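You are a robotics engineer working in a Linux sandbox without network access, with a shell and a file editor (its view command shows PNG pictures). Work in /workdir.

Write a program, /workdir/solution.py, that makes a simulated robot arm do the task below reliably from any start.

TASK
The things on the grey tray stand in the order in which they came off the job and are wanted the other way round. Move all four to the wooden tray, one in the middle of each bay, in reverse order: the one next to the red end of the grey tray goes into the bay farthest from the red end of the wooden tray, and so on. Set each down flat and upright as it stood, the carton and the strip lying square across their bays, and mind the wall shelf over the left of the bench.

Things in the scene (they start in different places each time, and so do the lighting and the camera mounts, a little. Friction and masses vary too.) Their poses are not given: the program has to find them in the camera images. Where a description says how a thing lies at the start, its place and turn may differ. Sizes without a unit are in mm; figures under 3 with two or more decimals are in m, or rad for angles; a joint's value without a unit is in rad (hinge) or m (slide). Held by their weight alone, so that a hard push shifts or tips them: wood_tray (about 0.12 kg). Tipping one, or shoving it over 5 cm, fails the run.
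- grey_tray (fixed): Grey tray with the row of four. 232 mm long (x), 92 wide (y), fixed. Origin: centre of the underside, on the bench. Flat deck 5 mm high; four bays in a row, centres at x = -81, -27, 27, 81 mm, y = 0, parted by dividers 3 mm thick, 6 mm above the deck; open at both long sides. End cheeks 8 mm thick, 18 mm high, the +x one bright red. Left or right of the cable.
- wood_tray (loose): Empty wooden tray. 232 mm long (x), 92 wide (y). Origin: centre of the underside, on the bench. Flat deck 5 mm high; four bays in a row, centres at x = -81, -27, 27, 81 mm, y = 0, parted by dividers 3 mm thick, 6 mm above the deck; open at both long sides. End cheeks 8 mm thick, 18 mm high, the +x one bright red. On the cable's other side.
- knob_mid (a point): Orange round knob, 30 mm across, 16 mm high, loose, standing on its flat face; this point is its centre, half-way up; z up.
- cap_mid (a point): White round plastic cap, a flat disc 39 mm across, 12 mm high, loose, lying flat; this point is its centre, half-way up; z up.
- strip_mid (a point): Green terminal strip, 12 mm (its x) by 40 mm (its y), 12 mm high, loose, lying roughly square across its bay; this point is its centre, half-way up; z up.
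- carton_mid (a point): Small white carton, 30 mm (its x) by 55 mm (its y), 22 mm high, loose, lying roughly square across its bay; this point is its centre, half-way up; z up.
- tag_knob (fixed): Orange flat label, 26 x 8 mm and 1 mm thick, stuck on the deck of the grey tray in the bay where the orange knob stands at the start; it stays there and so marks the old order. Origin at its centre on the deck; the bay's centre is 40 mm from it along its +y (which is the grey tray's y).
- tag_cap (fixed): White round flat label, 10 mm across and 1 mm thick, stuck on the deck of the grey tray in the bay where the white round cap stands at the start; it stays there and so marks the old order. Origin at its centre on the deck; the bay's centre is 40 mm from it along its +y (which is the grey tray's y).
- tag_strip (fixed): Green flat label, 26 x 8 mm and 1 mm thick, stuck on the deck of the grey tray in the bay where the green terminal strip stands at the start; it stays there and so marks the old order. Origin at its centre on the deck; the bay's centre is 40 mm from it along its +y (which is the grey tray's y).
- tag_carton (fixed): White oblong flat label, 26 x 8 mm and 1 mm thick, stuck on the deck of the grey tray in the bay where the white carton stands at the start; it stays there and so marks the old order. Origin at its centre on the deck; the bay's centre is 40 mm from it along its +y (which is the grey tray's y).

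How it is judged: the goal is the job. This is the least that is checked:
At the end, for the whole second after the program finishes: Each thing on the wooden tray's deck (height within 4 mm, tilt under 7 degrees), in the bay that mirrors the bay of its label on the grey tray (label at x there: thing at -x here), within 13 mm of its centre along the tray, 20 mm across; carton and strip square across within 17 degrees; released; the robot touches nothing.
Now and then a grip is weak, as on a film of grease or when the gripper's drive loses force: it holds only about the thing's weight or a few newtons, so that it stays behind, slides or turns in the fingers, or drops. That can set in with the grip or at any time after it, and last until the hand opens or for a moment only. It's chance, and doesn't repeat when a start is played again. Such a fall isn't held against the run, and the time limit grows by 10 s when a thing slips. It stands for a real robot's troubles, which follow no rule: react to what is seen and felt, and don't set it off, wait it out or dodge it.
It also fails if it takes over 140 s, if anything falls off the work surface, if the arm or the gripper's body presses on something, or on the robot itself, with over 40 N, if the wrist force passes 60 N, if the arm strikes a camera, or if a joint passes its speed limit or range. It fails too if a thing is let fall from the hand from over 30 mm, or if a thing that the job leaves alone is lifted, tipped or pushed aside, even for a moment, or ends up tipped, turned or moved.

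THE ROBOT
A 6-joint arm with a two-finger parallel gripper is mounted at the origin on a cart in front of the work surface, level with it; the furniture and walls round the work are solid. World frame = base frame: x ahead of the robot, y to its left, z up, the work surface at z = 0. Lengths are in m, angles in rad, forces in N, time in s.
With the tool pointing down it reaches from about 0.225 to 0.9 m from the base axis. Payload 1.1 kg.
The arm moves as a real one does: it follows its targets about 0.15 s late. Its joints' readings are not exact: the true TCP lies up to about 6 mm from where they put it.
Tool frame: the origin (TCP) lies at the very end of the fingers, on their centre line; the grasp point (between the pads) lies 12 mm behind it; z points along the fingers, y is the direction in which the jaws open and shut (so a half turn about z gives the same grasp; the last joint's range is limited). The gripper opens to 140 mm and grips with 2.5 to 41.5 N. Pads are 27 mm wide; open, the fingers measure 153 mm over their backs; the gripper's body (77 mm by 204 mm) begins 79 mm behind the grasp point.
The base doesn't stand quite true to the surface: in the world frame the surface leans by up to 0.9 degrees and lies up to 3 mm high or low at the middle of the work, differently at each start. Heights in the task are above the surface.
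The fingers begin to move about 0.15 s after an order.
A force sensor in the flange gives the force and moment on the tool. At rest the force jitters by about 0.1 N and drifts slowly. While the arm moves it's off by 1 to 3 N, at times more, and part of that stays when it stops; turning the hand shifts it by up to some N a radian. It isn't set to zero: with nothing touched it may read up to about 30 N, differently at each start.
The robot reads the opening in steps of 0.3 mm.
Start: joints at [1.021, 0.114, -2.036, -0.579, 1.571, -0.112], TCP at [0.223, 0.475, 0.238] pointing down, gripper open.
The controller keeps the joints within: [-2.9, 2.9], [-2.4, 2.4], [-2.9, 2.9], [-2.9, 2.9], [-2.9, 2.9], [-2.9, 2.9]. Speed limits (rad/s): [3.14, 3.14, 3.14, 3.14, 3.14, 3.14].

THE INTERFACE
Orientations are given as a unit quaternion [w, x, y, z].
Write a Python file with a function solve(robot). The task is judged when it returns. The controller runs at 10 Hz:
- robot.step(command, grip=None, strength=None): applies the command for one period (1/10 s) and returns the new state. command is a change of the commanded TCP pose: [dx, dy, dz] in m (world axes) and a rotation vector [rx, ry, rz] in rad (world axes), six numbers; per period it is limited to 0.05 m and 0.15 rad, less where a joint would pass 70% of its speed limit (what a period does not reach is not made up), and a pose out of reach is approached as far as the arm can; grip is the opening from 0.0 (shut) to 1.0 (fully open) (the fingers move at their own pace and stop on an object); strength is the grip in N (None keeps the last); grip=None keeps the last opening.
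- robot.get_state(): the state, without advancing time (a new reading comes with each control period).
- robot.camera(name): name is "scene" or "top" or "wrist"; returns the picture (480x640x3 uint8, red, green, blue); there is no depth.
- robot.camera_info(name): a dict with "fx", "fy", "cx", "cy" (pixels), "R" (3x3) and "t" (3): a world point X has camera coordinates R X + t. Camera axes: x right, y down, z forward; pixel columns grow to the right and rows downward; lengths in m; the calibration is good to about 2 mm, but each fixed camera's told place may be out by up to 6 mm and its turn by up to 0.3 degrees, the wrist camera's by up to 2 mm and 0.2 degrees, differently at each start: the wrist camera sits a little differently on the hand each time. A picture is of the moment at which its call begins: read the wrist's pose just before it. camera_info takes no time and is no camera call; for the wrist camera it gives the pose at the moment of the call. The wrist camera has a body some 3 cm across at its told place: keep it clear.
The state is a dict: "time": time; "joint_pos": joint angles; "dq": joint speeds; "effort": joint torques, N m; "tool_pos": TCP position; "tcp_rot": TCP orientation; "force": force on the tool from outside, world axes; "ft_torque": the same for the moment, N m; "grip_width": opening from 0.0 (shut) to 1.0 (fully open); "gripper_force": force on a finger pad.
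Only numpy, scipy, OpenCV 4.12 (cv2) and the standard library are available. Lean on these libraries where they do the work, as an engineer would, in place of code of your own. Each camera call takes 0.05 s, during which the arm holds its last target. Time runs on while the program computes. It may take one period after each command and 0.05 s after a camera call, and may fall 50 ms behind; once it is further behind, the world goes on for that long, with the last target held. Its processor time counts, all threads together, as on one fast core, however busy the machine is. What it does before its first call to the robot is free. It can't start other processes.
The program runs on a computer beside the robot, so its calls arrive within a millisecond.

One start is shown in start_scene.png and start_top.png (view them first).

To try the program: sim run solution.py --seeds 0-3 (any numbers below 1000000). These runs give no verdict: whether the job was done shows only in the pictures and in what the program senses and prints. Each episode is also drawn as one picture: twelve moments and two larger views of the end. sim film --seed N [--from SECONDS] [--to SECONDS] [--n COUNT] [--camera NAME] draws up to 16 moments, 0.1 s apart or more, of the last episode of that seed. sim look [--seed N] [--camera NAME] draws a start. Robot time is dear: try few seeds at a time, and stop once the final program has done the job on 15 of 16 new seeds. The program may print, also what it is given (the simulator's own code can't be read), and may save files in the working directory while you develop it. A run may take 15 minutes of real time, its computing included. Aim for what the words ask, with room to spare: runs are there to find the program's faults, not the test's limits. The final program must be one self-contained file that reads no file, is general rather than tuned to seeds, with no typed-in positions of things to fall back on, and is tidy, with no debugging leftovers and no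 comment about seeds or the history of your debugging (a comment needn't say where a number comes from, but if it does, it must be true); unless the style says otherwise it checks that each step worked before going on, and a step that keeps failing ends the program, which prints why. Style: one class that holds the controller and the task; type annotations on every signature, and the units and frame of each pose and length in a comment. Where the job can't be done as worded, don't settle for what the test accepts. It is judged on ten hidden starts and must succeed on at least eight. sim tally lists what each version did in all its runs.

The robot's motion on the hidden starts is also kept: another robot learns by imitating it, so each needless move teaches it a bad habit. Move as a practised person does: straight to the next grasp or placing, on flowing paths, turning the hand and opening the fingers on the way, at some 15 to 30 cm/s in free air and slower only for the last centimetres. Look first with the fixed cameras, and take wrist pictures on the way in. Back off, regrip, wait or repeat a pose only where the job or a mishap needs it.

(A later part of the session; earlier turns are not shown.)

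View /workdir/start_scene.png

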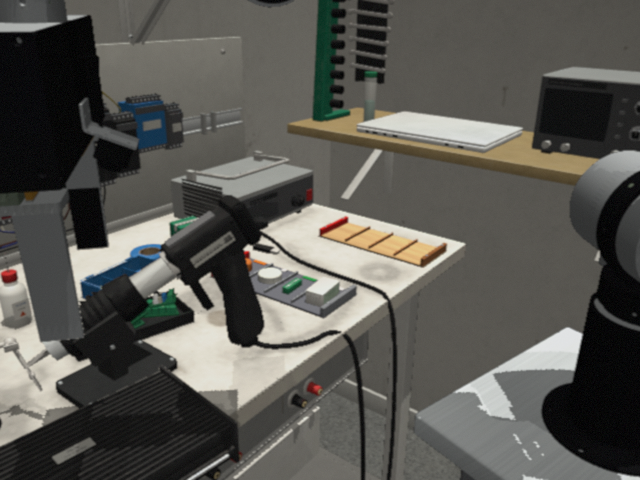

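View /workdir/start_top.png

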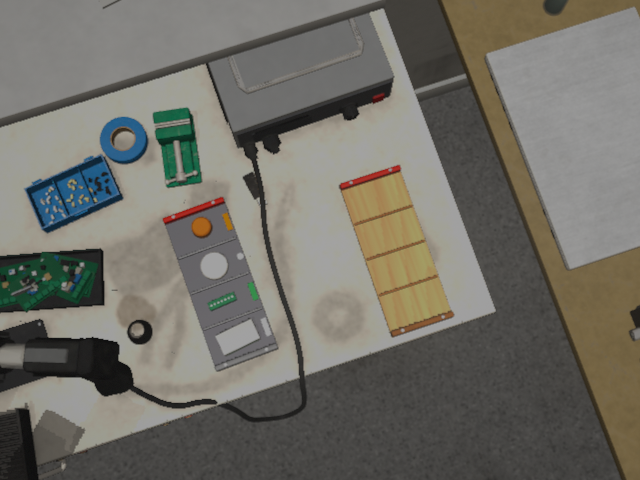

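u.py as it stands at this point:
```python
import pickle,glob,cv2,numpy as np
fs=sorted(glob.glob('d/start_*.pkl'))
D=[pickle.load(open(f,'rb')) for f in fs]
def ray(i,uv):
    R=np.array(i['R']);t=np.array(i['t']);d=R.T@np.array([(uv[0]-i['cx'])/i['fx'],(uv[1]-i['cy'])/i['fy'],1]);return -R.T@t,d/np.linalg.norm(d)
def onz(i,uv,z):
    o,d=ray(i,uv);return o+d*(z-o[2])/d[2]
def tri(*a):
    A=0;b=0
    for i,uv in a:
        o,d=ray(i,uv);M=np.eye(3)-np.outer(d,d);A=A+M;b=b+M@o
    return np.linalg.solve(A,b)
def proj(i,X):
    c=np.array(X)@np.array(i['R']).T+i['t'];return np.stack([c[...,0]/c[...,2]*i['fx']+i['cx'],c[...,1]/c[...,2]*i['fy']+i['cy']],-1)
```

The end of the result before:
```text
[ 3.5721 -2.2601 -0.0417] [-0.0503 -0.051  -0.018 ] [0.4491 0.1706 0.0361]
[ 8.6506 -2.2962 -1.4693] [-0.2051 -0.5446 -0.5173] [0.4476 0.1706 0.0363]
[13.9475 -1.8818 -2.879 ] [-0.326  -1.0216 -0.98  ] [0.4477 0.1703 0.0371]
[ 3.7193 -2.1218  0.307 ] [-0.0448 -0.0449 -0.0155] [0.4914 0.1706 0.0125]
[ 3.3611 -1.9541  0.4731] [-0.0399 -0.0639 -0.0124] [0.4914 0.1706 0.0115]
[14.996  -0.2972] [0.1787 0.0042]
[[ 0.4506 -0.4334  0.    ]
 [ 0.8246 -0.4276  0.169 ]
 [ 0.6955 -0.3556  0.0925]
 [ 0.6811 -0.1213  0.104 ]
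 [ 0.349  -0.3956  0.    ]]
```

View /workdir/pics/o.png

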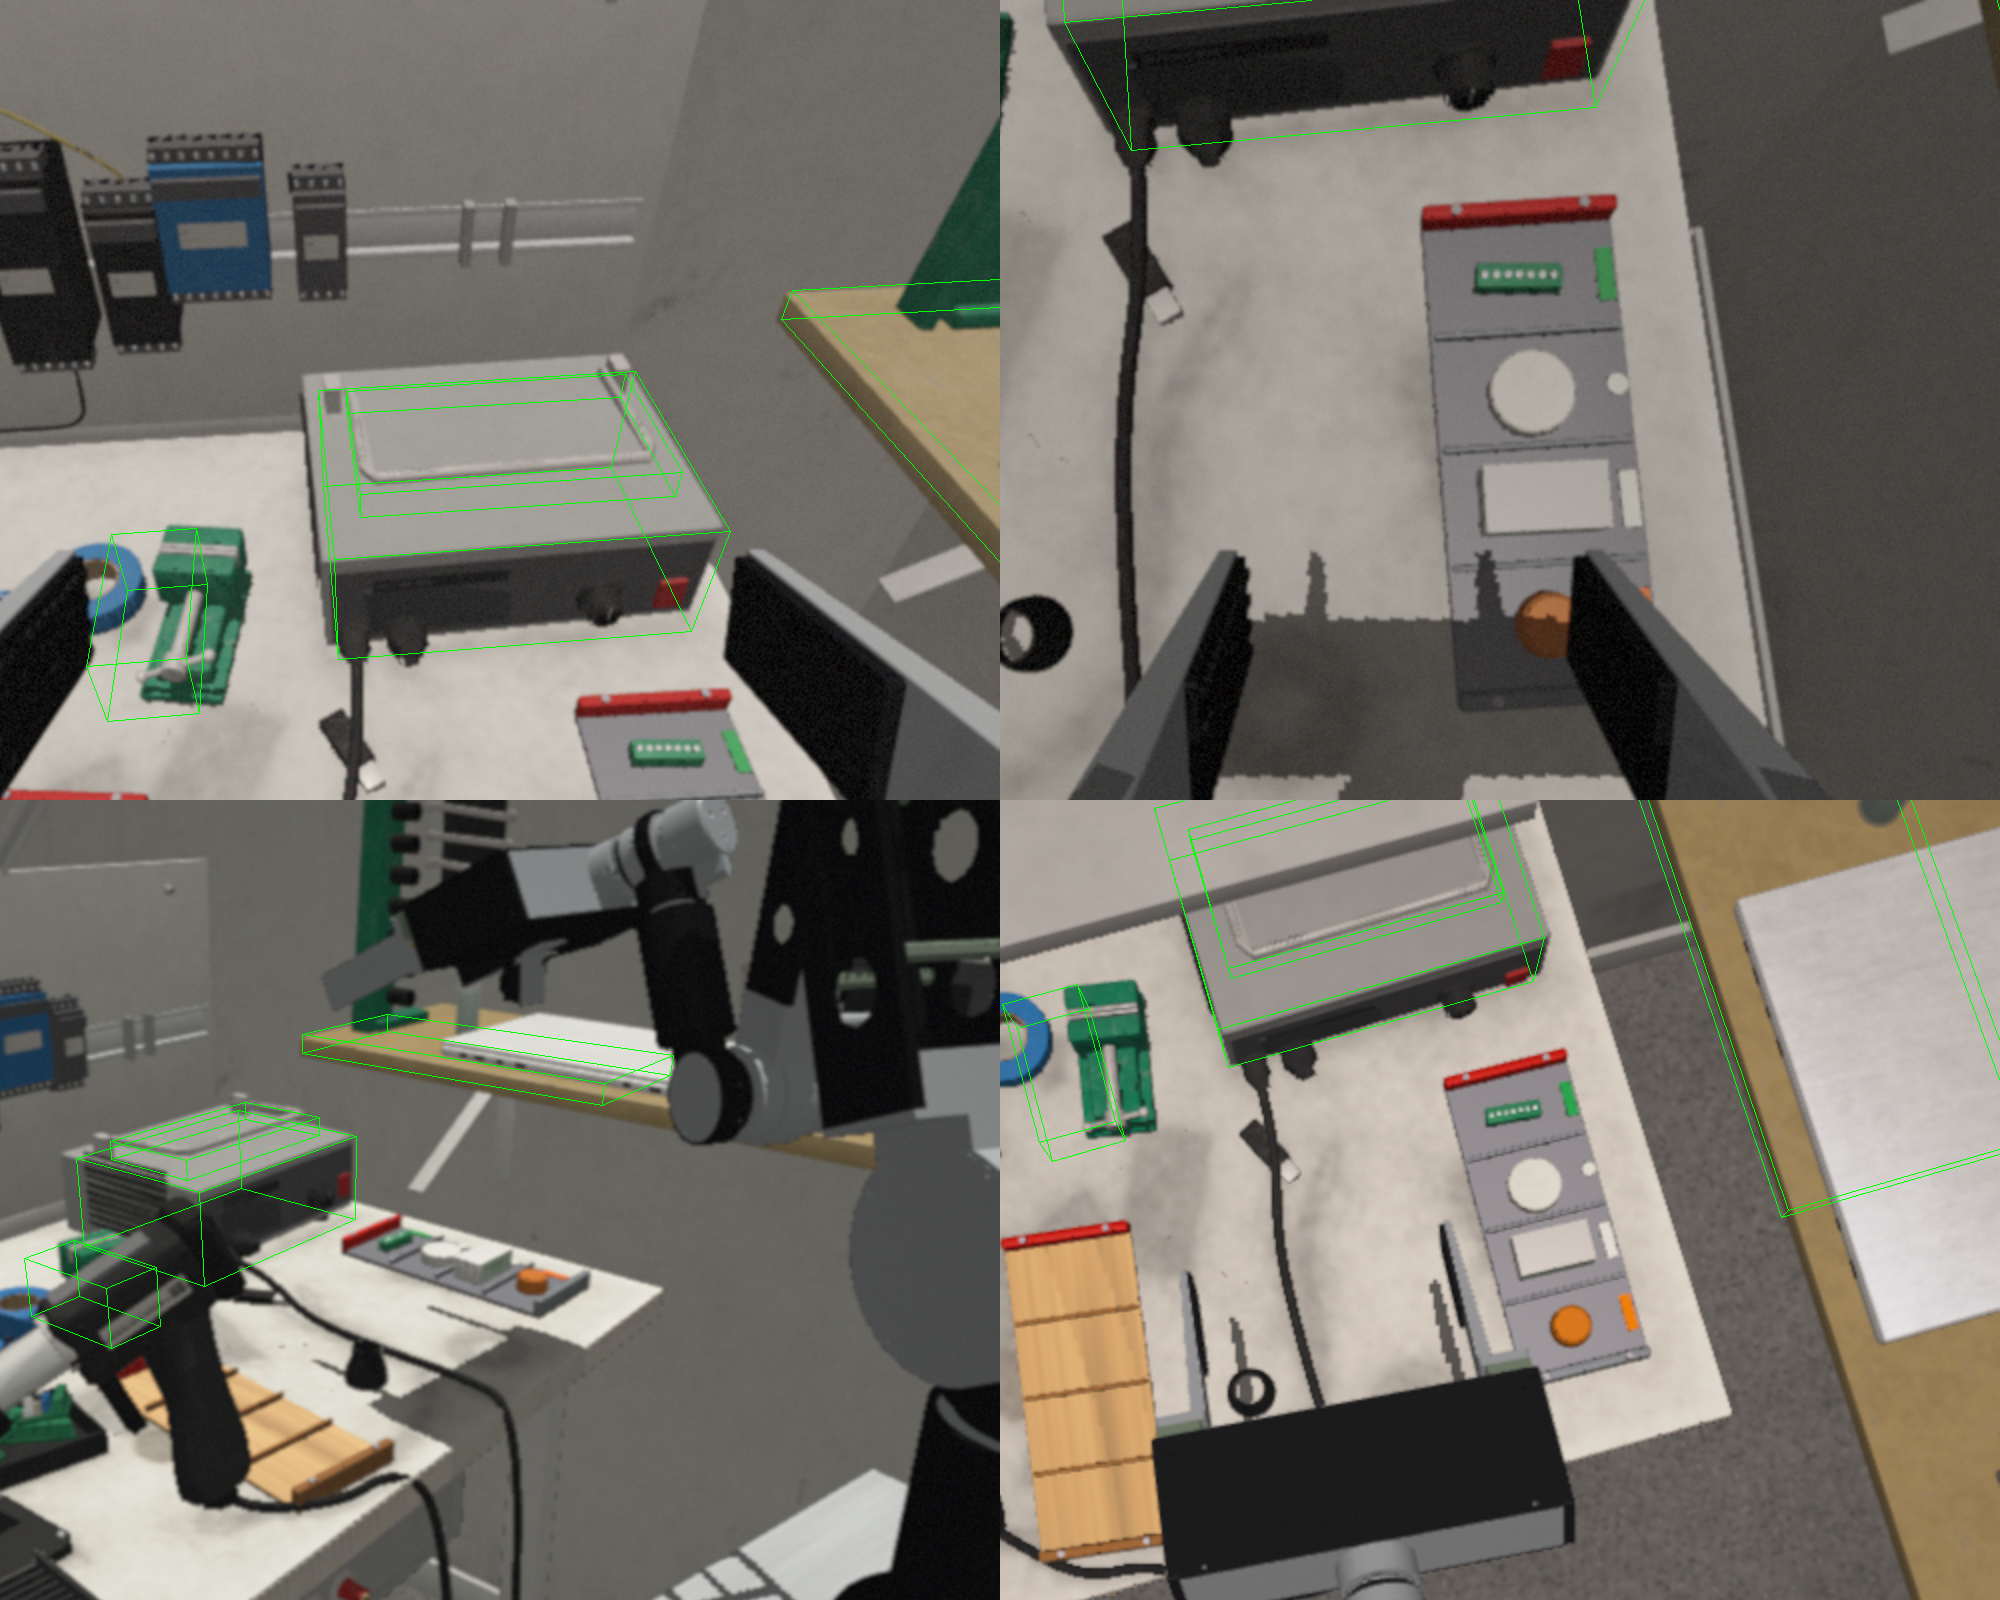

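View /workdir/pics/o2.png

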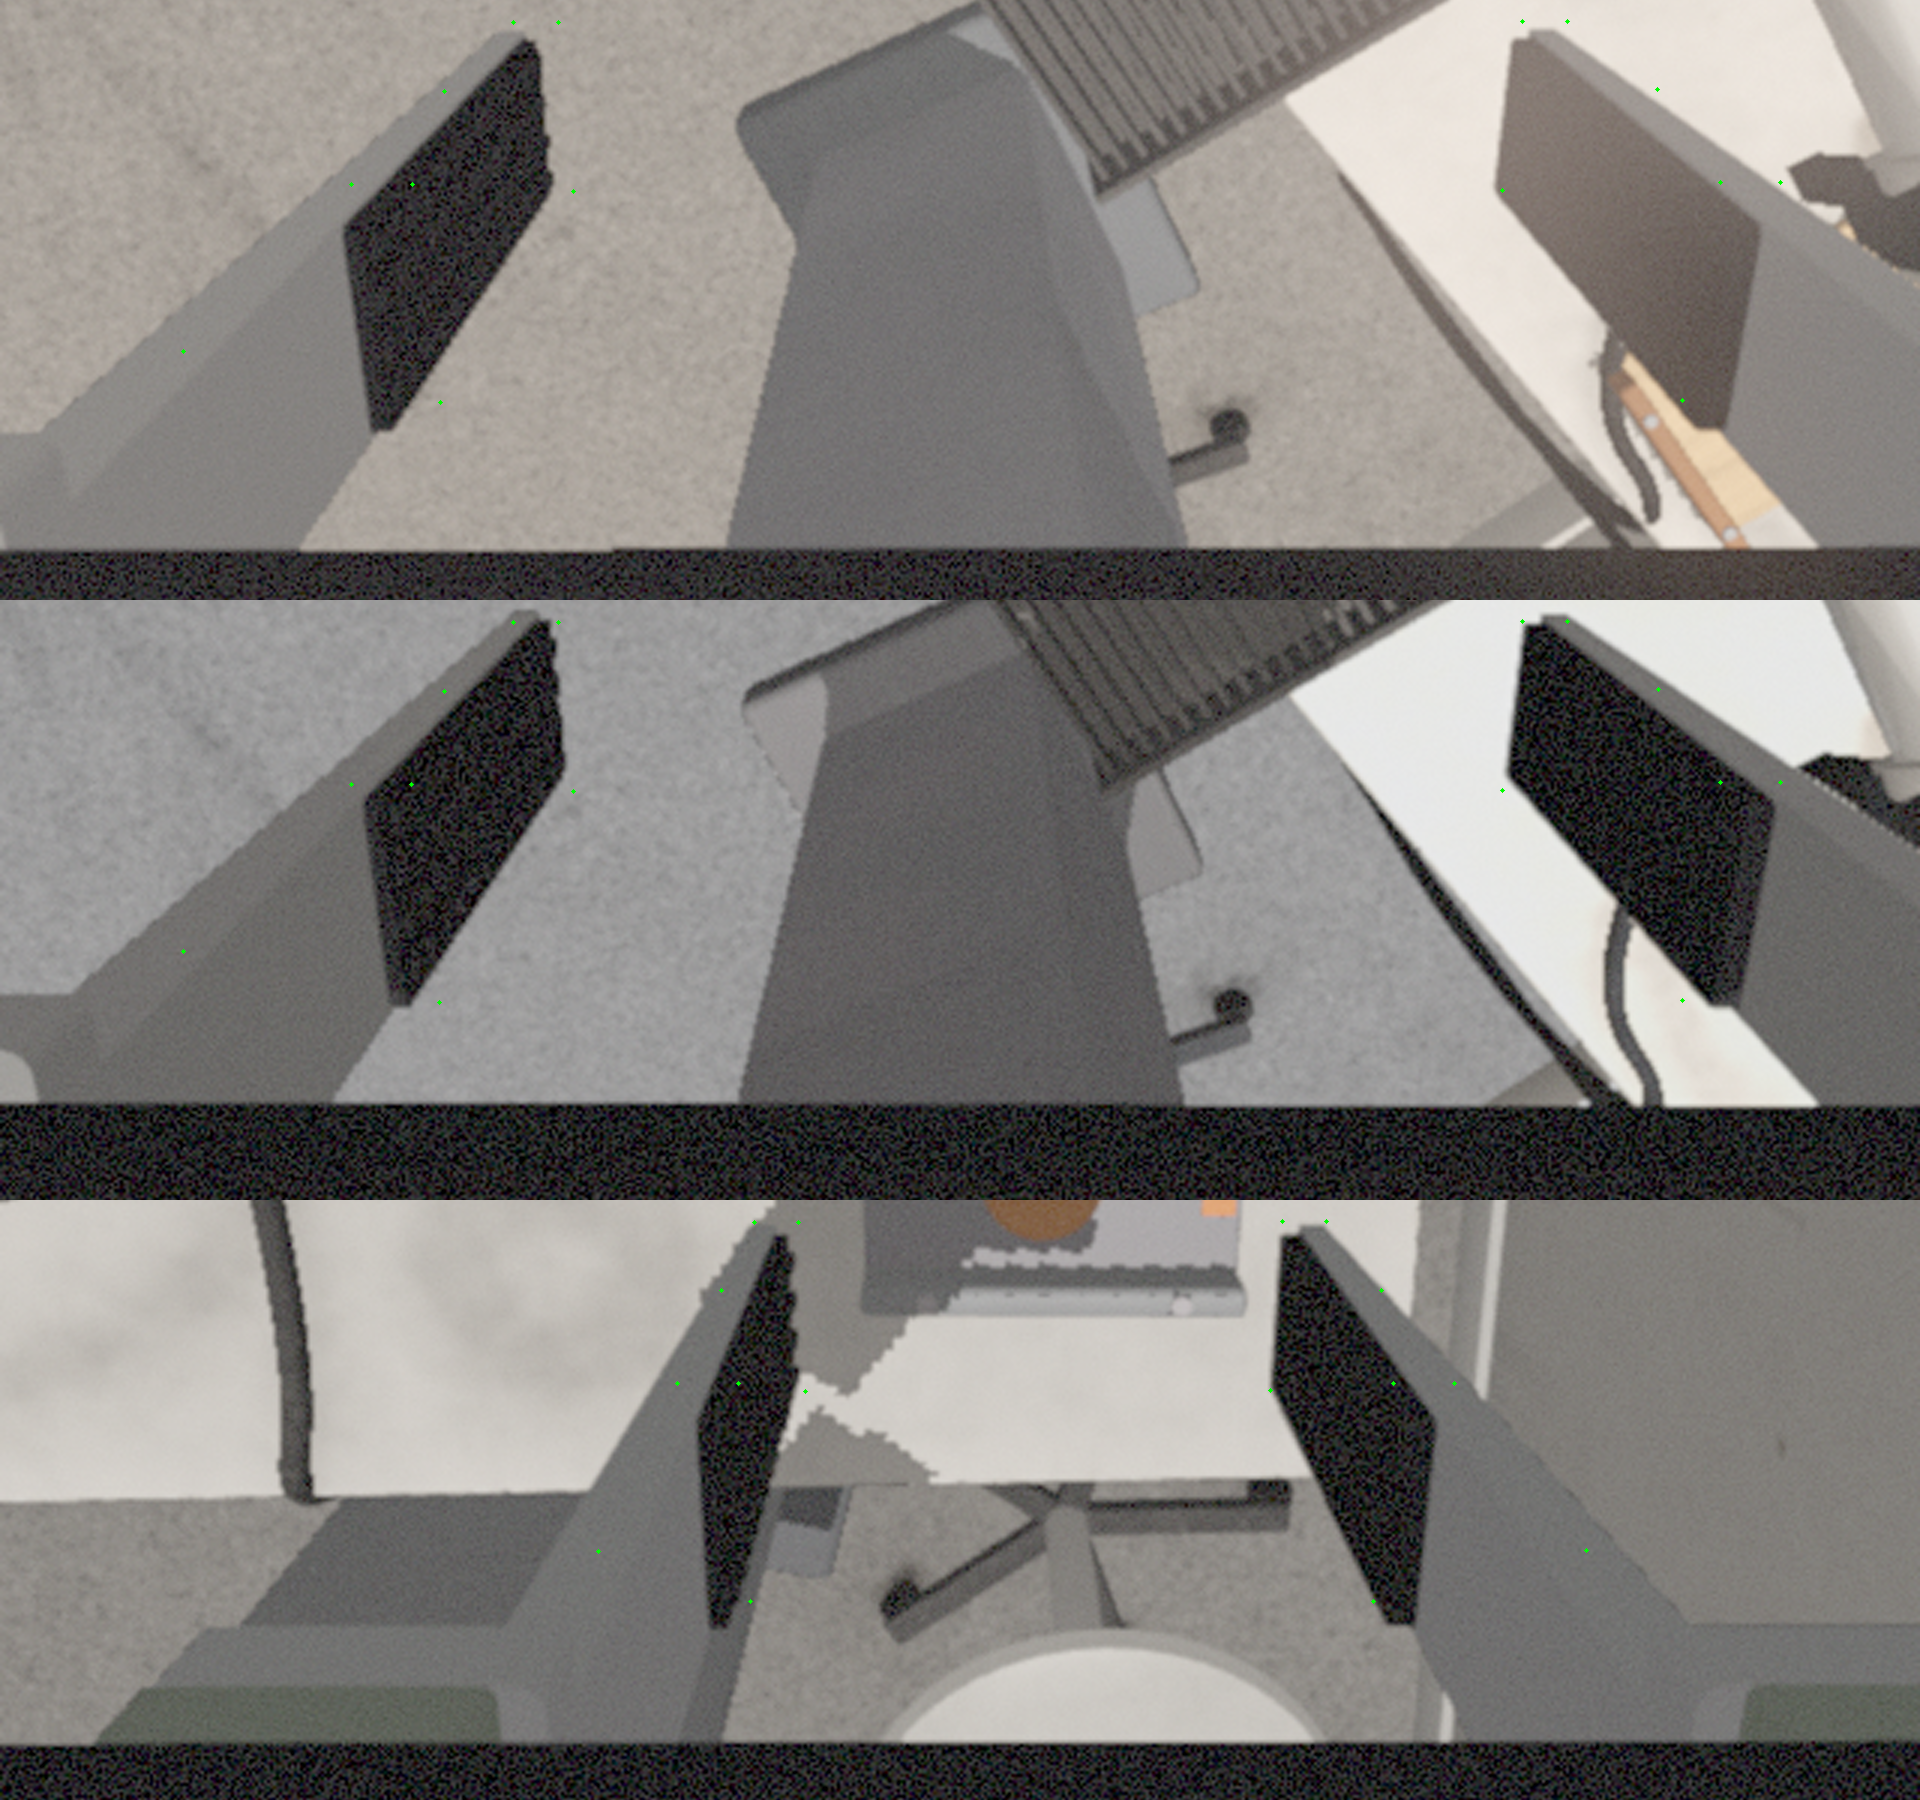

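```bash
cd /workdir; cat > per.py <<'E'
from __future__ import annotations
from typing import Any
import cv2, numpy as np
from numpy.lib.stride_tricks import sliding_window_view
from scipy.optimize import linear_sum_assignment
Array=np.ndarray
View=dict
RED=(1.0,-1.5,0.5); WARM=(1.0,0.0,-1.0); GREEN=(-1.0,1.0,0.0); WHITE=(0,0,1.0); DARK=(0,-.3,-.7)
THINGS={"knob":((.030,.030,.016),True,WARM),"cap":((.039,.039,.012),True,WHITE),"strip":((.012,.040,.012),False,GREEN),"carton":((.030,.055,.022),False,WHITE)}
BAYS=(-.081,-.027,.027,.081);DECK=.005
PAD=80
LOG=np.log(np.arange(256,dtype=np.float32)+12)
def rz(a):
    c,s=np.cos(a),np.sin(a);return np.array([[c,-s,0],[s,c,0],[0,0,1]])
def mkview(i,im):
    f=cv2.GaussianBlur(cv2.LUT(im,LOG),(0,0),.7)
    f=cv2.copyMakeBorder(f,PAD,PAD,PAD,PAD,cv2.BORDER_CONSTANT,value=(np.nan,)*3)
    R=np.array(i['R']);return dict(img=f,R=R,eye=-R.T@i['t'],f=np.array([i['fx'],i['fy']]),c=np.array([i['cx'],i['cy']])+PAD)
def project(v,X):
    c=(X-v['eye'])@v['R'].T;return c[...,:2]/np.maximum(c[...,2:],1e-3)*v['f']+v['c']
def backproject(v,uv,z):
    d=np.c_[(uv-v['c'])/v['f'],np.ones(len(uv))]@v['R'];return v['eye']+d*(z-v['eye'][2])/d[:,2:]
def edge(a,b,top,foot,col,n):
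    a,b=np.array(a),np.array(b);t=(b-a)/np.linalg.norm(b-a);p=a+np.outer((np.arange(n)+.5)/n,b-a)
    return np.c_[p,np.tile([top,t[1],-t[0],0,foot,*col],(n,1))]
def thing_outline(name):
    (lx,ly,h),rnd,col=THINGS[name];foot=np.nan if col==WHITE else 0
    if rnd:
        a=np.linspace(0,2*np.pi,48,endpoint=False);n=np.c_[np.cos(a),np.sin(a)]
        return np.c_[n*lx/2,np.full(48,h),n,np.tile([0,foot,*col],(48,1))]
    c=np.array([(1,-1),(1,1),(-1,1),(-1,-1),(1,-1)])*(lx/2,ly/2)
    return np.vstack([edge(a,b,h,foot,col,round(np.linalg.norm(b-a)/.0025)) for a,b in zip(c,c[1:])])
def tray_outline(col):
    return np.vstack([edge((-.105,-.046),(.105,-.046),DECK,0,col,40),edge((.105,.046),(-.105,.046),DECK,0,col,40),
      edge((-.116,.042),(-.116,-.042),.018,0,col,18),edge((.116,-.042),(.116,.042),.018,0,RED,18),edge((.108,.042),(.108,-.042),.018,DECK,RED,18),
      edge((.109,-.046),(.115,-.046),.018,0,RED,3),edge((.115,.046),(.109,.046),.018,0,RED,3)])
def silhouette(v,o,pose):
    R=rz(pose[3]);p=o[:,:3]@R.T+pose[:3];n=o[:,3:6]@R.T
    e=v['eye']-p;facing=(n*e).sum(1)>0.02*e[:,2]
    p[facing,2]=pose[2]+o[facing,6];k=np.isfinite(p[:,2]);p,n=p[k],n[k]
    uv=project(v,p);t=project(v,p+1e-3*np.cross([0,0,1],n))-uv
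    m=np.c_[-t[:,1],t[:,0]];m/=np.linalg.norm(m,axis=1,keepdims=True)
    return p,uv,m,o[k,7:]
def search(v,o,pose,radius,turns):
    scale=v['f'][0]/np.linalg.norm(v['eye']-pose[:3]);r=min(int(radius*scale)+1,PAD//2-2)
    W=sliding_window_view(v['img'],(2*r+1,2*r+1),axis=(0,1));best=(-1,pose)
    for tn in turns:
        q=pose+(0,0,0,tn);p,uv,m,col=silhouette(v,o,q)
        a,b=(np.clip(np.round(uv+s*m).astype(int)-r,0,(W.shape[1]-1,W.shape[0]-1)) for s in (-1.3,1.3))
        g=np.einsum('ncij,nc->nij',W[a[:,1],a[:,0]]-W[b[:,1],b[:,0]],col.astype('f4'))
        sc=np.nan_to_num(g/(np.abs(g)+.08)).mean(0);iy,ix=np.unravel_index(sc.argmax(),sc.shape)
        if sc[iy,ix]>best[0]:
            c=p.mean(0);q[:3]+=backproject(v,project(v,c[None])+(ix-r,iy-r),c[2])[0]-c;best=(sc[iy,ix],q)
    return best
def offsets(v,uv,m,col,reach):
    s=np.arange(-reach-1,reach+1.25,.5);xy=(uv[:,None]+s[None,:,None]*m[:,None]).astype('f4')
    f=np.einsum('nsc,nc->ns',cv2.remap(v['img'],xy,None,cv2.INTER_LINEAR,borderValue=(np.nan,)*3),col)
    seen=np.isfinite(f).all(1);g=np.nan_to_num(f[:,:-4]-f[:,4:]);k=g.argmax(1);i=np.arange(len(g));j=np.clip(k,1,g.shape[1]-2)
    a,b,c=g[i,j-1],g[i,j],g[i,j+1]
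    return s[j+2]+.25*(a-c)/np.minimum(a-2*b+c,-1e-6),seen&(k==j)&(b>.03),seen
def fit(v,o,pose,prior,sigma):
    pose=pose.copy()
    for reach in (4,3,2):
        p,uv,m,col=silhouette(v,o,pose);d,ok,seen=offsets(v,uv,m,col,reach)
        moves=[*np.eye(3),np.cross([0,0,1],p-pose[:3])]
        J=np.stack([((project(v,p+1e-4*e)-uv)*m).sum(1)/1e-4 for e in moves],1)[ok];d=d[ok];x=np.zeros(4)
        for _ in range(4):
            w=1/(1+((d-J@x)/(.25*reach))**2)**2
            x=np.linalg.solve(J.T*w@J+np.diag(sigma**-2.),J.T*w@d+(prior-pose)/sigma**2)
        pose+=x
    return pose,(np.abs(d-J@x)<1).sum()/max(seen.sum(),1),seen.sum()
def inframe(pose,x,y=0,z=0): return np.r_[pose[:3]+rz(pose[3])@(x,y,z),pose[3]]
def survey(v):
    m=(np.nan_to_num(v['img']@np.float32(RED))>.55).astype('u1');m=cv2.morphologyEx(m,cv2.MORPH_CLOSE,np.ones((11,11),'u1'))
    found=[]
    for c in cv2.findContours(m,cv2.RETR_EXTERNAL,cv2.CHAIN_APPROX_NONE)[0]:
        p=backproject(v,c[:,0].astype(float),.015)[:,:2];ce,(a,b),ang=cv2.minAreaRect(p.astype('f4')*1000)
        if not(65<max(a,b)<110 and min(a,b)<22):continue
        yaw=np.radians(ang)+(np.pi/2 if a>b else 0);ce=np.array(ce)/1000
        cand=[search(v,tray_outline(col),inframe(np.r_[ce,0,(yaw+f+np.pi)%(2*np.pi)-np.pi],-.112),.012,np.radians(np.arange(-5,5.1,1.25)))+(col,) for f in (0,np.pi) for col in (WARM,DARK)]
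        pose=max(cand,key=lambda c:c[0])[1]
        uv=project(v,np.array([inframe(pose,x,y,DECK)[:3] for x in np.linspace(-.1,.1,15) for y in (-.035,0.03,.038)])).round().astype(int)
        found.append((np.nanmedian(v['img'][uv[:,1],uv[:,0]]@WARM),pose,[round(float(c[0]),2) for c in cand]))
    assert len(found)==2,found
    found.sort(key=lambda f:f[0]);T={};info=[]
    for n,col,(w,pose,sc) in zip(('grey','wood'),(DARK,WARM),found):
        T[n],s,_=fit(v,tray_outline(col),pose,pose,np.array([.01,.01,1e-4,.1]));info.append((round(float(w),2),sc,round(float(s),2)))
    names=list(THINGS)
    M=[[search(v,thing_outline(n),inframe(T['grey'],x,0,DECK),.013,[0] if THINGS[n][1] else np.radians(np.arange(-20,21,5))) for n in names] for x in BAYS]
    S=np.array([[m[0] for m in r] for r in M]);r,c=linear_sum_assignment(-S)
    th=[(names[j],*fit(v,thing_outline(names[j]),M[i][j][1],M[i][j][1],np.array([.01,.01,1e-4,.2]))[:2],S[i,j],np.sort(S[i])[-2]) for i,j in zip(r,c)]
    return T,th,info
if __name__=='__main__':
    from u import D
    import time,pickle
    np.set_printoptions(precision=3,suppress=True,linewidth=200);out=[];ims=[]
    for k,d in enumerate(D):
        t=time.time();v=mkview(*d['top']);T,th,info=survey(v);out.append((T,th))
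        print(k,T['grey'],T['wood'],info,round(time.time()-t,2))
        print('    ',' | '.join(f"{n} {(rz(-T['grey'][3])@(p-inframe(T['grey'],x))[:3]*1000)[:2].round(1)} {np.degrees(p[3]-T['grey'][3]):.0f} {s:.2f} {a:.2f} {b:.2f}" for (n,p,s,a,b),x in zip(th,BAYS)))
    pickle.dump(out,open('d/surv.pkl','wb'))
E
OMP_NUM_THREADS=1 python3 per.py
```

```text
0 [0.551 0.031 0.    0.098] [ 0.588 -0.125 -0.     0.264] [(0.01, [0.2, 0.77, 0.26, 0.31], 0.78), (0.65, [0.87, 0.83, 0.28, 0.31], 0.94)] 0.16
     knob [5.7 5.6] 0 0.56 0.92 0.26 | strip [0.6 4.2] -1 0.98 0.87 0.38 | cap [-0.9 -4.5] 0 0.96 0.84 0.56 | carton [-0.5  0.9] -1 0.96 0.80 0.57
1 [ 0.569 -0.06  -0.     0.32 ] [ 0.456  0.177 -0.     0.193] [(0.05, [0.21, 0.78, 0.28, 0.3], 0.89), (0.77, [0.87, 0.8, 0.39, 0.39], 0.87)] 0.15
     cap [-2.2  1.2] 0 1.00 0.81 0.60 | knob [ 3.1 -4.1] 0 0.48 0.92 0.67 | carton [4.3 0.4] 4 1.00 0.81 0.66 | strip [-3.2 -0.6] -5 0.98 0.87 0.79
2 [0.526 0.013 0.    0.12 ] [ 0.583 -0.125 -0.     0.111] [(0.06, [0.2, 0.78, 0.26, 0.34], 0.59), (0.72, [0.88, 0.83, 0.28, 0.31], 0.89)] 0.13
     strip [1.  0.6] -1 1.00 0.87 0.38 | knob [-1.4  1.4] -0 0.58 0.93 0.34 | carton [2.  3.4] 3 0.96 0.83 0.58 | cap [ 6.2 -7.9] -0 0.50 0.69 0.69
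3 [ 0.582 -0.16  -0.     0.234] [ 0.463  0.168 -0.     0.138] [(0.01, [0.22, 0.76, 0.26, 0.32], 0.76), (0.62, [0.86, 0.76, 0.34, 0.36], 0.86)] 0.11
     knob [1.4 1.2] 0 0.46 0.90 0.68 | carton [5.9 1.9] -0 0.94 0.68 0.60 | cap [-3.8  1.8] -0 1.00 0.74 0.62 | strip [-1.6  2. ] -4 0.62 0.87 0.80
4 [ 0.574 -0.18   0.     0.162] [ 0.533  0.019 -0.     0.106] [(0.08, [0.42, 0.82, 0.26, 0.24], 0.83), (0.54, [0.86, 0.83, 0.28, 0.31], 0.88)] 0.09
     strip [ 2.7 -3.3] 0 0.90 0.88 0.64 | carton [ 2.1 -2.8] 5 0.97 0.75 0.64 | cap [-5.6  0. ] -0 1.00 0.81 0.65 | knob [-5.5  4.6] 0 0.46 0.89 0.82
5 [0.508 0.111 0.    0.113] [ 0.531 -0.078 -0.     0.135] [(0.0, [0.33, 0.82, 0.33, 0.34], 0.91), (0.56, [0.87, 0.84, 0.28, 0.29], 0.88)] 0.1
     carton [ 3.4 -3.8] -2 1.00 0.77 0.54 | strip [1.1 2.2] -5 1.00 0.88 0.46 | cap [1.3 4.7] 0 0.96 0.78 0.66 | knob [2.8 6.3] -0 0.48 0.91 0.65
6 [0.498 0.112 0.    0.185] [ 0.55  -0.166 -0.     0.18 ] [(-0.03, [0.19, 0.72, 0.26, 0.27], 0.68), (0.46, [0.83, 0.8, 0.26, 0.4], 0.91)] 0.09
     knob [-4.3  2.5] 0 0.56 0.89 0.47 | cap [-1.8 -2. ] -0 0.96 0.70 0.62 | carton [ 4.9 -5.5] 1 0.97 0.76 0.58 | strip [ 3.9 -2.5] -2 0.62 0.81 0.66
7 [ 0.586 -0.157  0.     0.154] [ 0.512  0.011 -0.     0.291] [(-0.0, [0.24, 0.82, 0.29, 0.34], 0.82), (0.62, [0.85, 0.81, 0.31, 0.26], 0.99)] 0.1
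     cap [-2.6 -5.9] 0 1.00 0.81 0.58 | carton [ 3.8 -0.4] 2 0.97 0.82 0.70 | knob [2.6 3.4] -0 0.48 0.90 0.72 | strip [ 1.1 -6.8] -5 0.62 0.87 0.76
8 [ 0.515  0.024 -0.     0.278] [ 0.589 -0.145 -0.     0.185] [(0.09, [0.32, 0.71, 0.34, 0.29], 0.66), (0.53, [0.86, 0.84, 0.27, 0.34], 0.86)] 0.09
     knob [-2.2 -2.2] 0 0.58 0.93 0.47 | cap [-2.6 -5.2] -0 0.89 0.79 0.52 | strip [0.5 1.8] -3 0.86 0.87 0.47 | carton [7.7 5.1] -0 0.87 0.79 0.70
9 [ 0.585 -0.061  0.     0.277] [ 0.478  0.159 -0.     0.308] [(0.06, [0.22, 0.75, 0.28, 0.28], 0.71), (0.62, [0.86, 0.82, 0.35, 0.38], 0.89)] 0.1
     knob [2.2 1.8] 0 0.46 0.92 0.75 | strip [-1.6  4.7] -6 0.90 0.88 0.76 | carton [4.9 3.1] 0 0.97 0.80 0.62 | cap [ 0.5 -0.5] 0 0.62 0.76 0.76
10 [ 0.521 -0.014 -0.     0.138] [ 0.555 -0.171 -0.     0.288] [(0.07, [0.18, 0.72, 0.25, 0.36], 0.7), (0.7, [0.86, 0.85, 0.27, 0.34], 0.85)] 0.09
     carton [ 2.8 -1.3] -1 1.00 0.77 0.50 | cap [-2.2  4.4] 0 1.00 0.78 0.48 | knob [-2.9  2. ] -0 0.50 0.89 0.44 | strip [-2.  -3.4] -2 0.79 0.83 0.63
11 [0.542 0.035 0.    0.107] [ 0.554 -0.15  -0.     0.132] [(-0.02, [0.2, 0.79, 0.25, 0.28], 0.75), (0.69, [0.87, 0.83, 0.26, 0.42], 0.86)] 0.1
     carton [-1.9 -1.3] 6 1.00 0.85 0.61 | knob [-3.8  4.7] -0 0.46 0.92 0.46 | strip [ 1.4 -3.3] -5 0.90 0.87 0.50 | cap [-2.1 -4.2] 0 0.85 0.75 0.70
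12 [ 0.528 -0.085  0.     0.135] [ 0.483  0.077 -0.     0.123] [(-0.01, [0.23, 0.78, 0.27, 0.35], 0.81), (0.64, [0.87, 0.67, 0.31, 0.3], 0.88)] 0.09
     knob [ 1.4 -0.9] 0 0.50 0.92 0.62 | cap [ 2.5 -3.2] 0 1.00 0.80 0.69 | strip [ 3.7 -4.6] -0 0.71 0.87 0.60 | carton [7.7 3.9] 0 0.91 0.82 0.71
13 [ 0.536 -0.087  0.     0.298] [ 0.509  0.087 -0.     0.268] [(0.02, [0.22, 0.76, 0.29, 0.27], 0.79), (0.68, [0.87, 0.85, 0.32, 0.33], 0.88)] 0.09
     knob [ 2.3 -2.6] -0 0.52 0.92 0.46 | strip [-1.9  3.3] -3 1.00 0.88 0.55 | cap [3.4 3.1] 0 1.00 0.83 0.56 | carton [8.1 3.6] 0 0.88 0.80 0.69
14 [ 0.498  0.151 -0.     0.112] [ 0.567 -0.145 -0.     0.18 ] [(0.04, [0.21, 0.75, 0.27, 0.37], 0.85), (0.51, [0.83, 0.83, 0.27, 0.35], 0.85)] 0.1
     strip [-1.9 -5.1] -1 0.98 0.84 0.45 | knob [-0.7 -4.5] -0 0.52 0.85 0.52 | carton [ 4.7 -6. ] -1 1.00 0.80 0.62 | cap [-3.6 -4.2] -0 1.00 0.75 0.70
15 [ 0.552 -0.076  0.     0.156] [ 0.521  0.078 -0.     0.097] [(0.02, [0.2, 0.69, 0.26, 0.28], 0.76), (0.66, [0.82, 0.7, 0.32, 0.32], 0.79)] 0.14
     knob [-1.9 -0.7] 0 0.52 0.88 0.64 | cap [0.3 2. ] -0 1.00 0.78 0.64 | strip [ 3.9 -2.9] 6 0.81 0.82 0.63 | carton [0.8 2.1] -6 0.91 0.77 0.67
16 [ 0.506 -0.012  0.     0.177] [ 0.541 -0.177 -0.     0.238] [(0.12, [0.19, 0.73, 0.25, 0.39], 0.59), (0.72, [0.83, 0.82, 0.27, 0.39], 0.8)] 0.15
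     knob [-1.8 -3.4] 0 0.52 0.88 0.55 | cap [4.  0.8] -0 0.93 0.80 0.58 | strip [ 0.5 -2.6] -0 0.64 0.81 0.59 | carton [3.7 5. ] -11 0.52 0.78 0.67
17 [ 0.538 -0.057  0.     0.119] [ 0.5    0.176 -0.     0.23 ] [(0.04, [0.21, 0.76, 0.27, 0.31], 0.92), (0.66, [0.86, 0.84, 0.34, 0.34], 0.86)] 0.14
     cap [ 2.7 -0.6] 0 0.96 0.78 0.54 | knob [-3.3  0.1] -0 0.44 0.91 0.47 | carton [-4.  -3.2] 3 1.00 0.75 0.55 | strip [ 2.3 -4.8] 3 0.62 0.86 0.75
18 [ 0.536 -0.125  0.     0.181] [ 0.465  0.156 -0.     0.296] [(0.02, [0.33, 0.73, 0.27, 0.36], 0.68), (0.67, [0.87, 0.84, 0.42, 0.39], 0.88)] 0.14
     strip [3.5 4.1] 1 1.00 0.88 0.67 | carton [-2.9  1.8] 2 1.00 0.78 0.63 | cap [2.7 1.8] -0 0.96 0.80 0.74 | knob [ 0.9 -1.6] -0 0.46 0.91 0.83
19 [ 0.541 -0.09  -0.     0.116] [ 0.506  0.078 -0.     0.228] [(0.05, [0.21, 0.78, 0.26, 0.34], 0.86), (0.63, [0.82, 0.63, 0.32, 0.29], 0.79)] 0.13
     carton [ 2.6 -0.1] 0 1.00 0.77 0.58 | cap [-3.9 -4.2] -0 1.00 0.81 0.57 | knob [-2.1  6.5] 0 0.44 0.88 0.64 | strip [1.1 3.9] -1 0.62 0.85 0.79
20 [0.493 0.161 0.    0.121] [ 0.539 -0.052 -0.     0.145] [(0.1, [0.22, 0.67, 0.32, 0.26], 0.67), (0.73, [0.87, 0.77, 0.27, 0.3], 0.95)] 0.13
     carton [-2.2  6.6] 5 1.00 0.84 0.57 | strip [-1.8  1.2] -0 1.00 0.88 0.51 | knob [ 1.3 -2.3] 0 0.50 0.92 0.47 | cap [4.7 2.8] -0 1.00 0.86 0.79
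21 [ 0.549 -0.178  0.     0.22 ] [0.466 0.111 0.    0.329] [(0.04, [0.19, 0.71, 0.27, 0.36], 0.6), (0.65, [0.87, 0.83, 0.32, 0.31], 0.98)] 0.13
     strip [ 2.3 -4.6] -4 1.00 0.80 0.61 | knob [-1.2 -1.1] 0 0.52 0.84 0.64 | cap [-0.9 -3. ] -0 1.00 0.84 0.63 | carton [-1.2  3.7] -1 1.00 0.86 0.74
22 [0.554 0.011 0.    0.113] [ 0.573 -0.129 -0.     0.126] [(0.04, [0.16, 0.72, 0.23, 0.27], 0.69), (0.62, [0.84, 0.82, 0.25, 0.31], 0.88)] 0.13
     knob [-0.3 -3.1] -0 0.52 0.88 0.55 | strip [-1.5  0.7] -4 0.98 0.83 0.62 | cap [ 2.4 -1.2] 0 1.00 0.82 0.56 | carton [7.  2.3] 1 0.91 0.81 0.61
23 [ 0.554 -0.191  0.     0.25 ] [0.509 0.006 0.    0.29 ] [(0.05, [0.27, 0.79, 0.32, 0.37], 0.8), (0.5, [0.84, 0.79, 0.29, 0.27], 0.9)] 0.1
     carton [-3.2  4.8] 3 1.00 0.80 0.54 | cap [-0.4 -4.8] 0 1.00 0.79 0.59 | knob [1.6 0.5] -0 0.48 0.91 0.62 | strip [-0.2 -6.2] 0 0.86 0.89 0.79
24 [ 0.589 -0.132  0.     0.218] [0.532 0.044 0.    0.122] [(-0.02, [0.32, 0.77, 0.28, 0.28], 0.78), (0.46, [0.84, 0.8, 0.26, 0.3], 0.88)] 0.14
     strip [-1.  -4.5] 7 0.86 0.87 0.73 | carton [ 6.2 -3.6] -0 0.94 0.68 0.59 | cap [ 3.3 -2.1] -0 0.65 0.64 0.64 | knob [ 5.5 -7. ] -0 0.48 0.89 0.83
25 [ 0.553 -0.076  0.     0.177] [ 0.512  0.103 -0.     0.15 ] [(0.0, [0.2, 0.75, 0.28, 0.27], 0.68), (0.66, [0.87, 0.85, 0.34, 0.33], 0.99)] 0.13
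     cap [-1.5  3.6] 0 1.00 0.78 0.62 | knob [-0.5  2.9] -0 0.48 0.92 0.70 | strip [-1.5 -1.5] 0 0.81 0.87 0.70 | carton [ 7.6 -2.6] -1 1.00 0.87 0.69
26 [ 0.515  0.023 -0.     0.185] [ 0.567 -0.132 -0.     0.289] [(0.07, [0.24, 0.71, 0.25, 0.28], 0.78), (0.63, [0.82, 0.77, 0.26, 0.28], 0.84)] 0.1
     strip [-0.2  0.4] 6 1.00 0.84 0.48 | cap [2.9 1.9] 0 1.00 0.85 0.56 | knob [ 3.9 -4.5] 0 0.52 0.87 0.30 | carton [2.  3.3] -2 1.00 0.86 0.63
27 [ 0.548 -0.008  0.     0.223] [ 0.593 -0.143 -0.     0.138] [(0.0, [0.21, 0.65, 0.24, 0.41], 0.49), (0.63, [0.85, 0.84, 0.26, 0.35], 0.85)] 0.14
     cap [ -1.1 -11.6] 0 1.00 0.79 0.52 | knob [ 4.6 -7.9] -0 0.48 0.88 0.46 | carton [-2.6 -7.6] -0 1.00 0.76 0.49 | strip [ 1.5 -3.9] 2 0.62 0.84 0.65
28 [0.489 0.105 0.    0.239] [ 0.538 -0.084 -0.     0.127] [(0.0, [0.24, 0.75, 0.3, 0.28], 0.69), (0.65, [0.86, 0.83, 0.27, 0.35], 0.87)] 0.13
     cap [-1.4 -1.8] -0 1.00 0.83 0.54 | strip [-2.7 -5.1] -7 0.95 0.85 0.57 | knob [0.6 3.8] 0 0.50 0.88 0.56 | carton [5.7 0.4] 0 0.97 0.87 0.71
29 [0.516 0.081 0.    0.117] [ 0.551 -0.175 -0.     0.323] [(-0.03, [0.22, 0.66, 0.35, 0.38], 0.51), (0.61, [0.87, 0.85, 0.28, 0.34], 0.98)] 0.11
     strip [0.4 5.6] -7 0.98 0.88 0.57 | carton [2.1 0.1] 7 0.79 0.81 0.61 | cap [-3.6 -2.9] 0 1.00 0.79 0.69 | knob [1.1 5.4] 0 0.48 0.91 0.74
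30 [0.502 0.109 0.    0.168] [ 0.544 -0.109 -0.     0.193] [(0.08, [0.23, 0.81, 0.29, 0.35], 0.84), (0.69, [0.87, 0.84, 0.28, 0.28], 0.87)] 0.11
     carton [ 1.4 -3. ] 5 1.00 0.79 0.61 | knob [-1.5  1. ] -0 0.48 0.92 0.42 | cap [-0.6  2.5] -0 1.00 0.81 0.65 | strip [-3.4 -1. ] 4 0.83 0.88 0.66
31 [ 0.544 -0.114  0.     0.212] [ 0.487  0.094 -0.     0.14 ] [(0.07, [0.32, 0.69, 0.21, 0.17], 0.57), (0.68, [0.87, 0.85, 0.38, 0.31], 0.99)] 0.08
     carton [ 0.8 -1.2] 6 1.00 0.73 0.65 | strip [4.1 1.1] -1 0.95 0.88 0.71 | cap [ 4.2 -2.5] 0 0.73 0.79 0.75 | knob [ 1.9 -4. ] -0 0.42 0.91 0.82
32 [ 0.564 -0.054  0.     0.174] [ 0.471  0.165 -0.     0.255] [(-0.04, [0.21, 0.79, 0.28, 0.26], 0.78), (0.5, [0.86, 0.83, 0.31, 0.35], 0.99)] 0.09
     cap [ 0.3 -6. ] -0 0.96 0.74 0.58 | carton [2.5 4. ] 7 0.94 0.74 0.58 | knob [-4.1 -5.5] -0 0.52 0.90 0.69 | strip [ 5.2 -1.3] -0 0.79 0.86 0.79
33 [ 0.523 -0.04   0.     0.156] [ 0.494  0.131 -0.     0.222] [(-0.07, [0.27, 0.76, 0.27, 0.31], 0.55), (0.62, [0.87, 0.83, 0.26, 0.38], 0.88)] 0.1
     strip [2.9 4.5] 0 1.00 0.88 0.45 | carton [ 3.6 -3.2] 1 1.00 0.84 0.56 | knob [-3.2 -2.1] 0 0.58 0.93 0.41 | cap [ 3.  -2.5] 0 0.74 0.85 0.82
34 [0.499 0.021 0.    0.249] [ 0.536 -0.128 -0.     0.308] [(0.08, [0.22, 0.73, 0.28, 0.27], 0.81), (0.57, [0.82, 0.79, 0.24, 0.26], 0.87)] 0.13
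     cap [-0.5  0.2] -0 0.94 0.81 0.46 | knob [-4.8  3.4] 0 0.54 0.87 0.34 | strip [ 1.5 -4.2] 3 0.86 0.82 0.41 | carton [1.5 5. ] -2 0.87 0.80 0.62
35 [ 0.531 -0.149  0.     0.319] [ 0.498  0.11  -0.     0.31 ] [(0.07, [0.18, 0.75, 0.21, 0.24], 0.81), (0.6, [0.82, 0.8, 0.22, 0.3], 0.86)] 0.11
     strip [ 3.5 -1.1] -6 1.00 0.83 0.52 | knob [3.  6.7] -0 0.52 0.86 0.55 | cap [-2.6  3.5] 0 1.00 0.79 0.50 | carton [ 8.5 -3. ] -0 1.00 0.81 0.71
```

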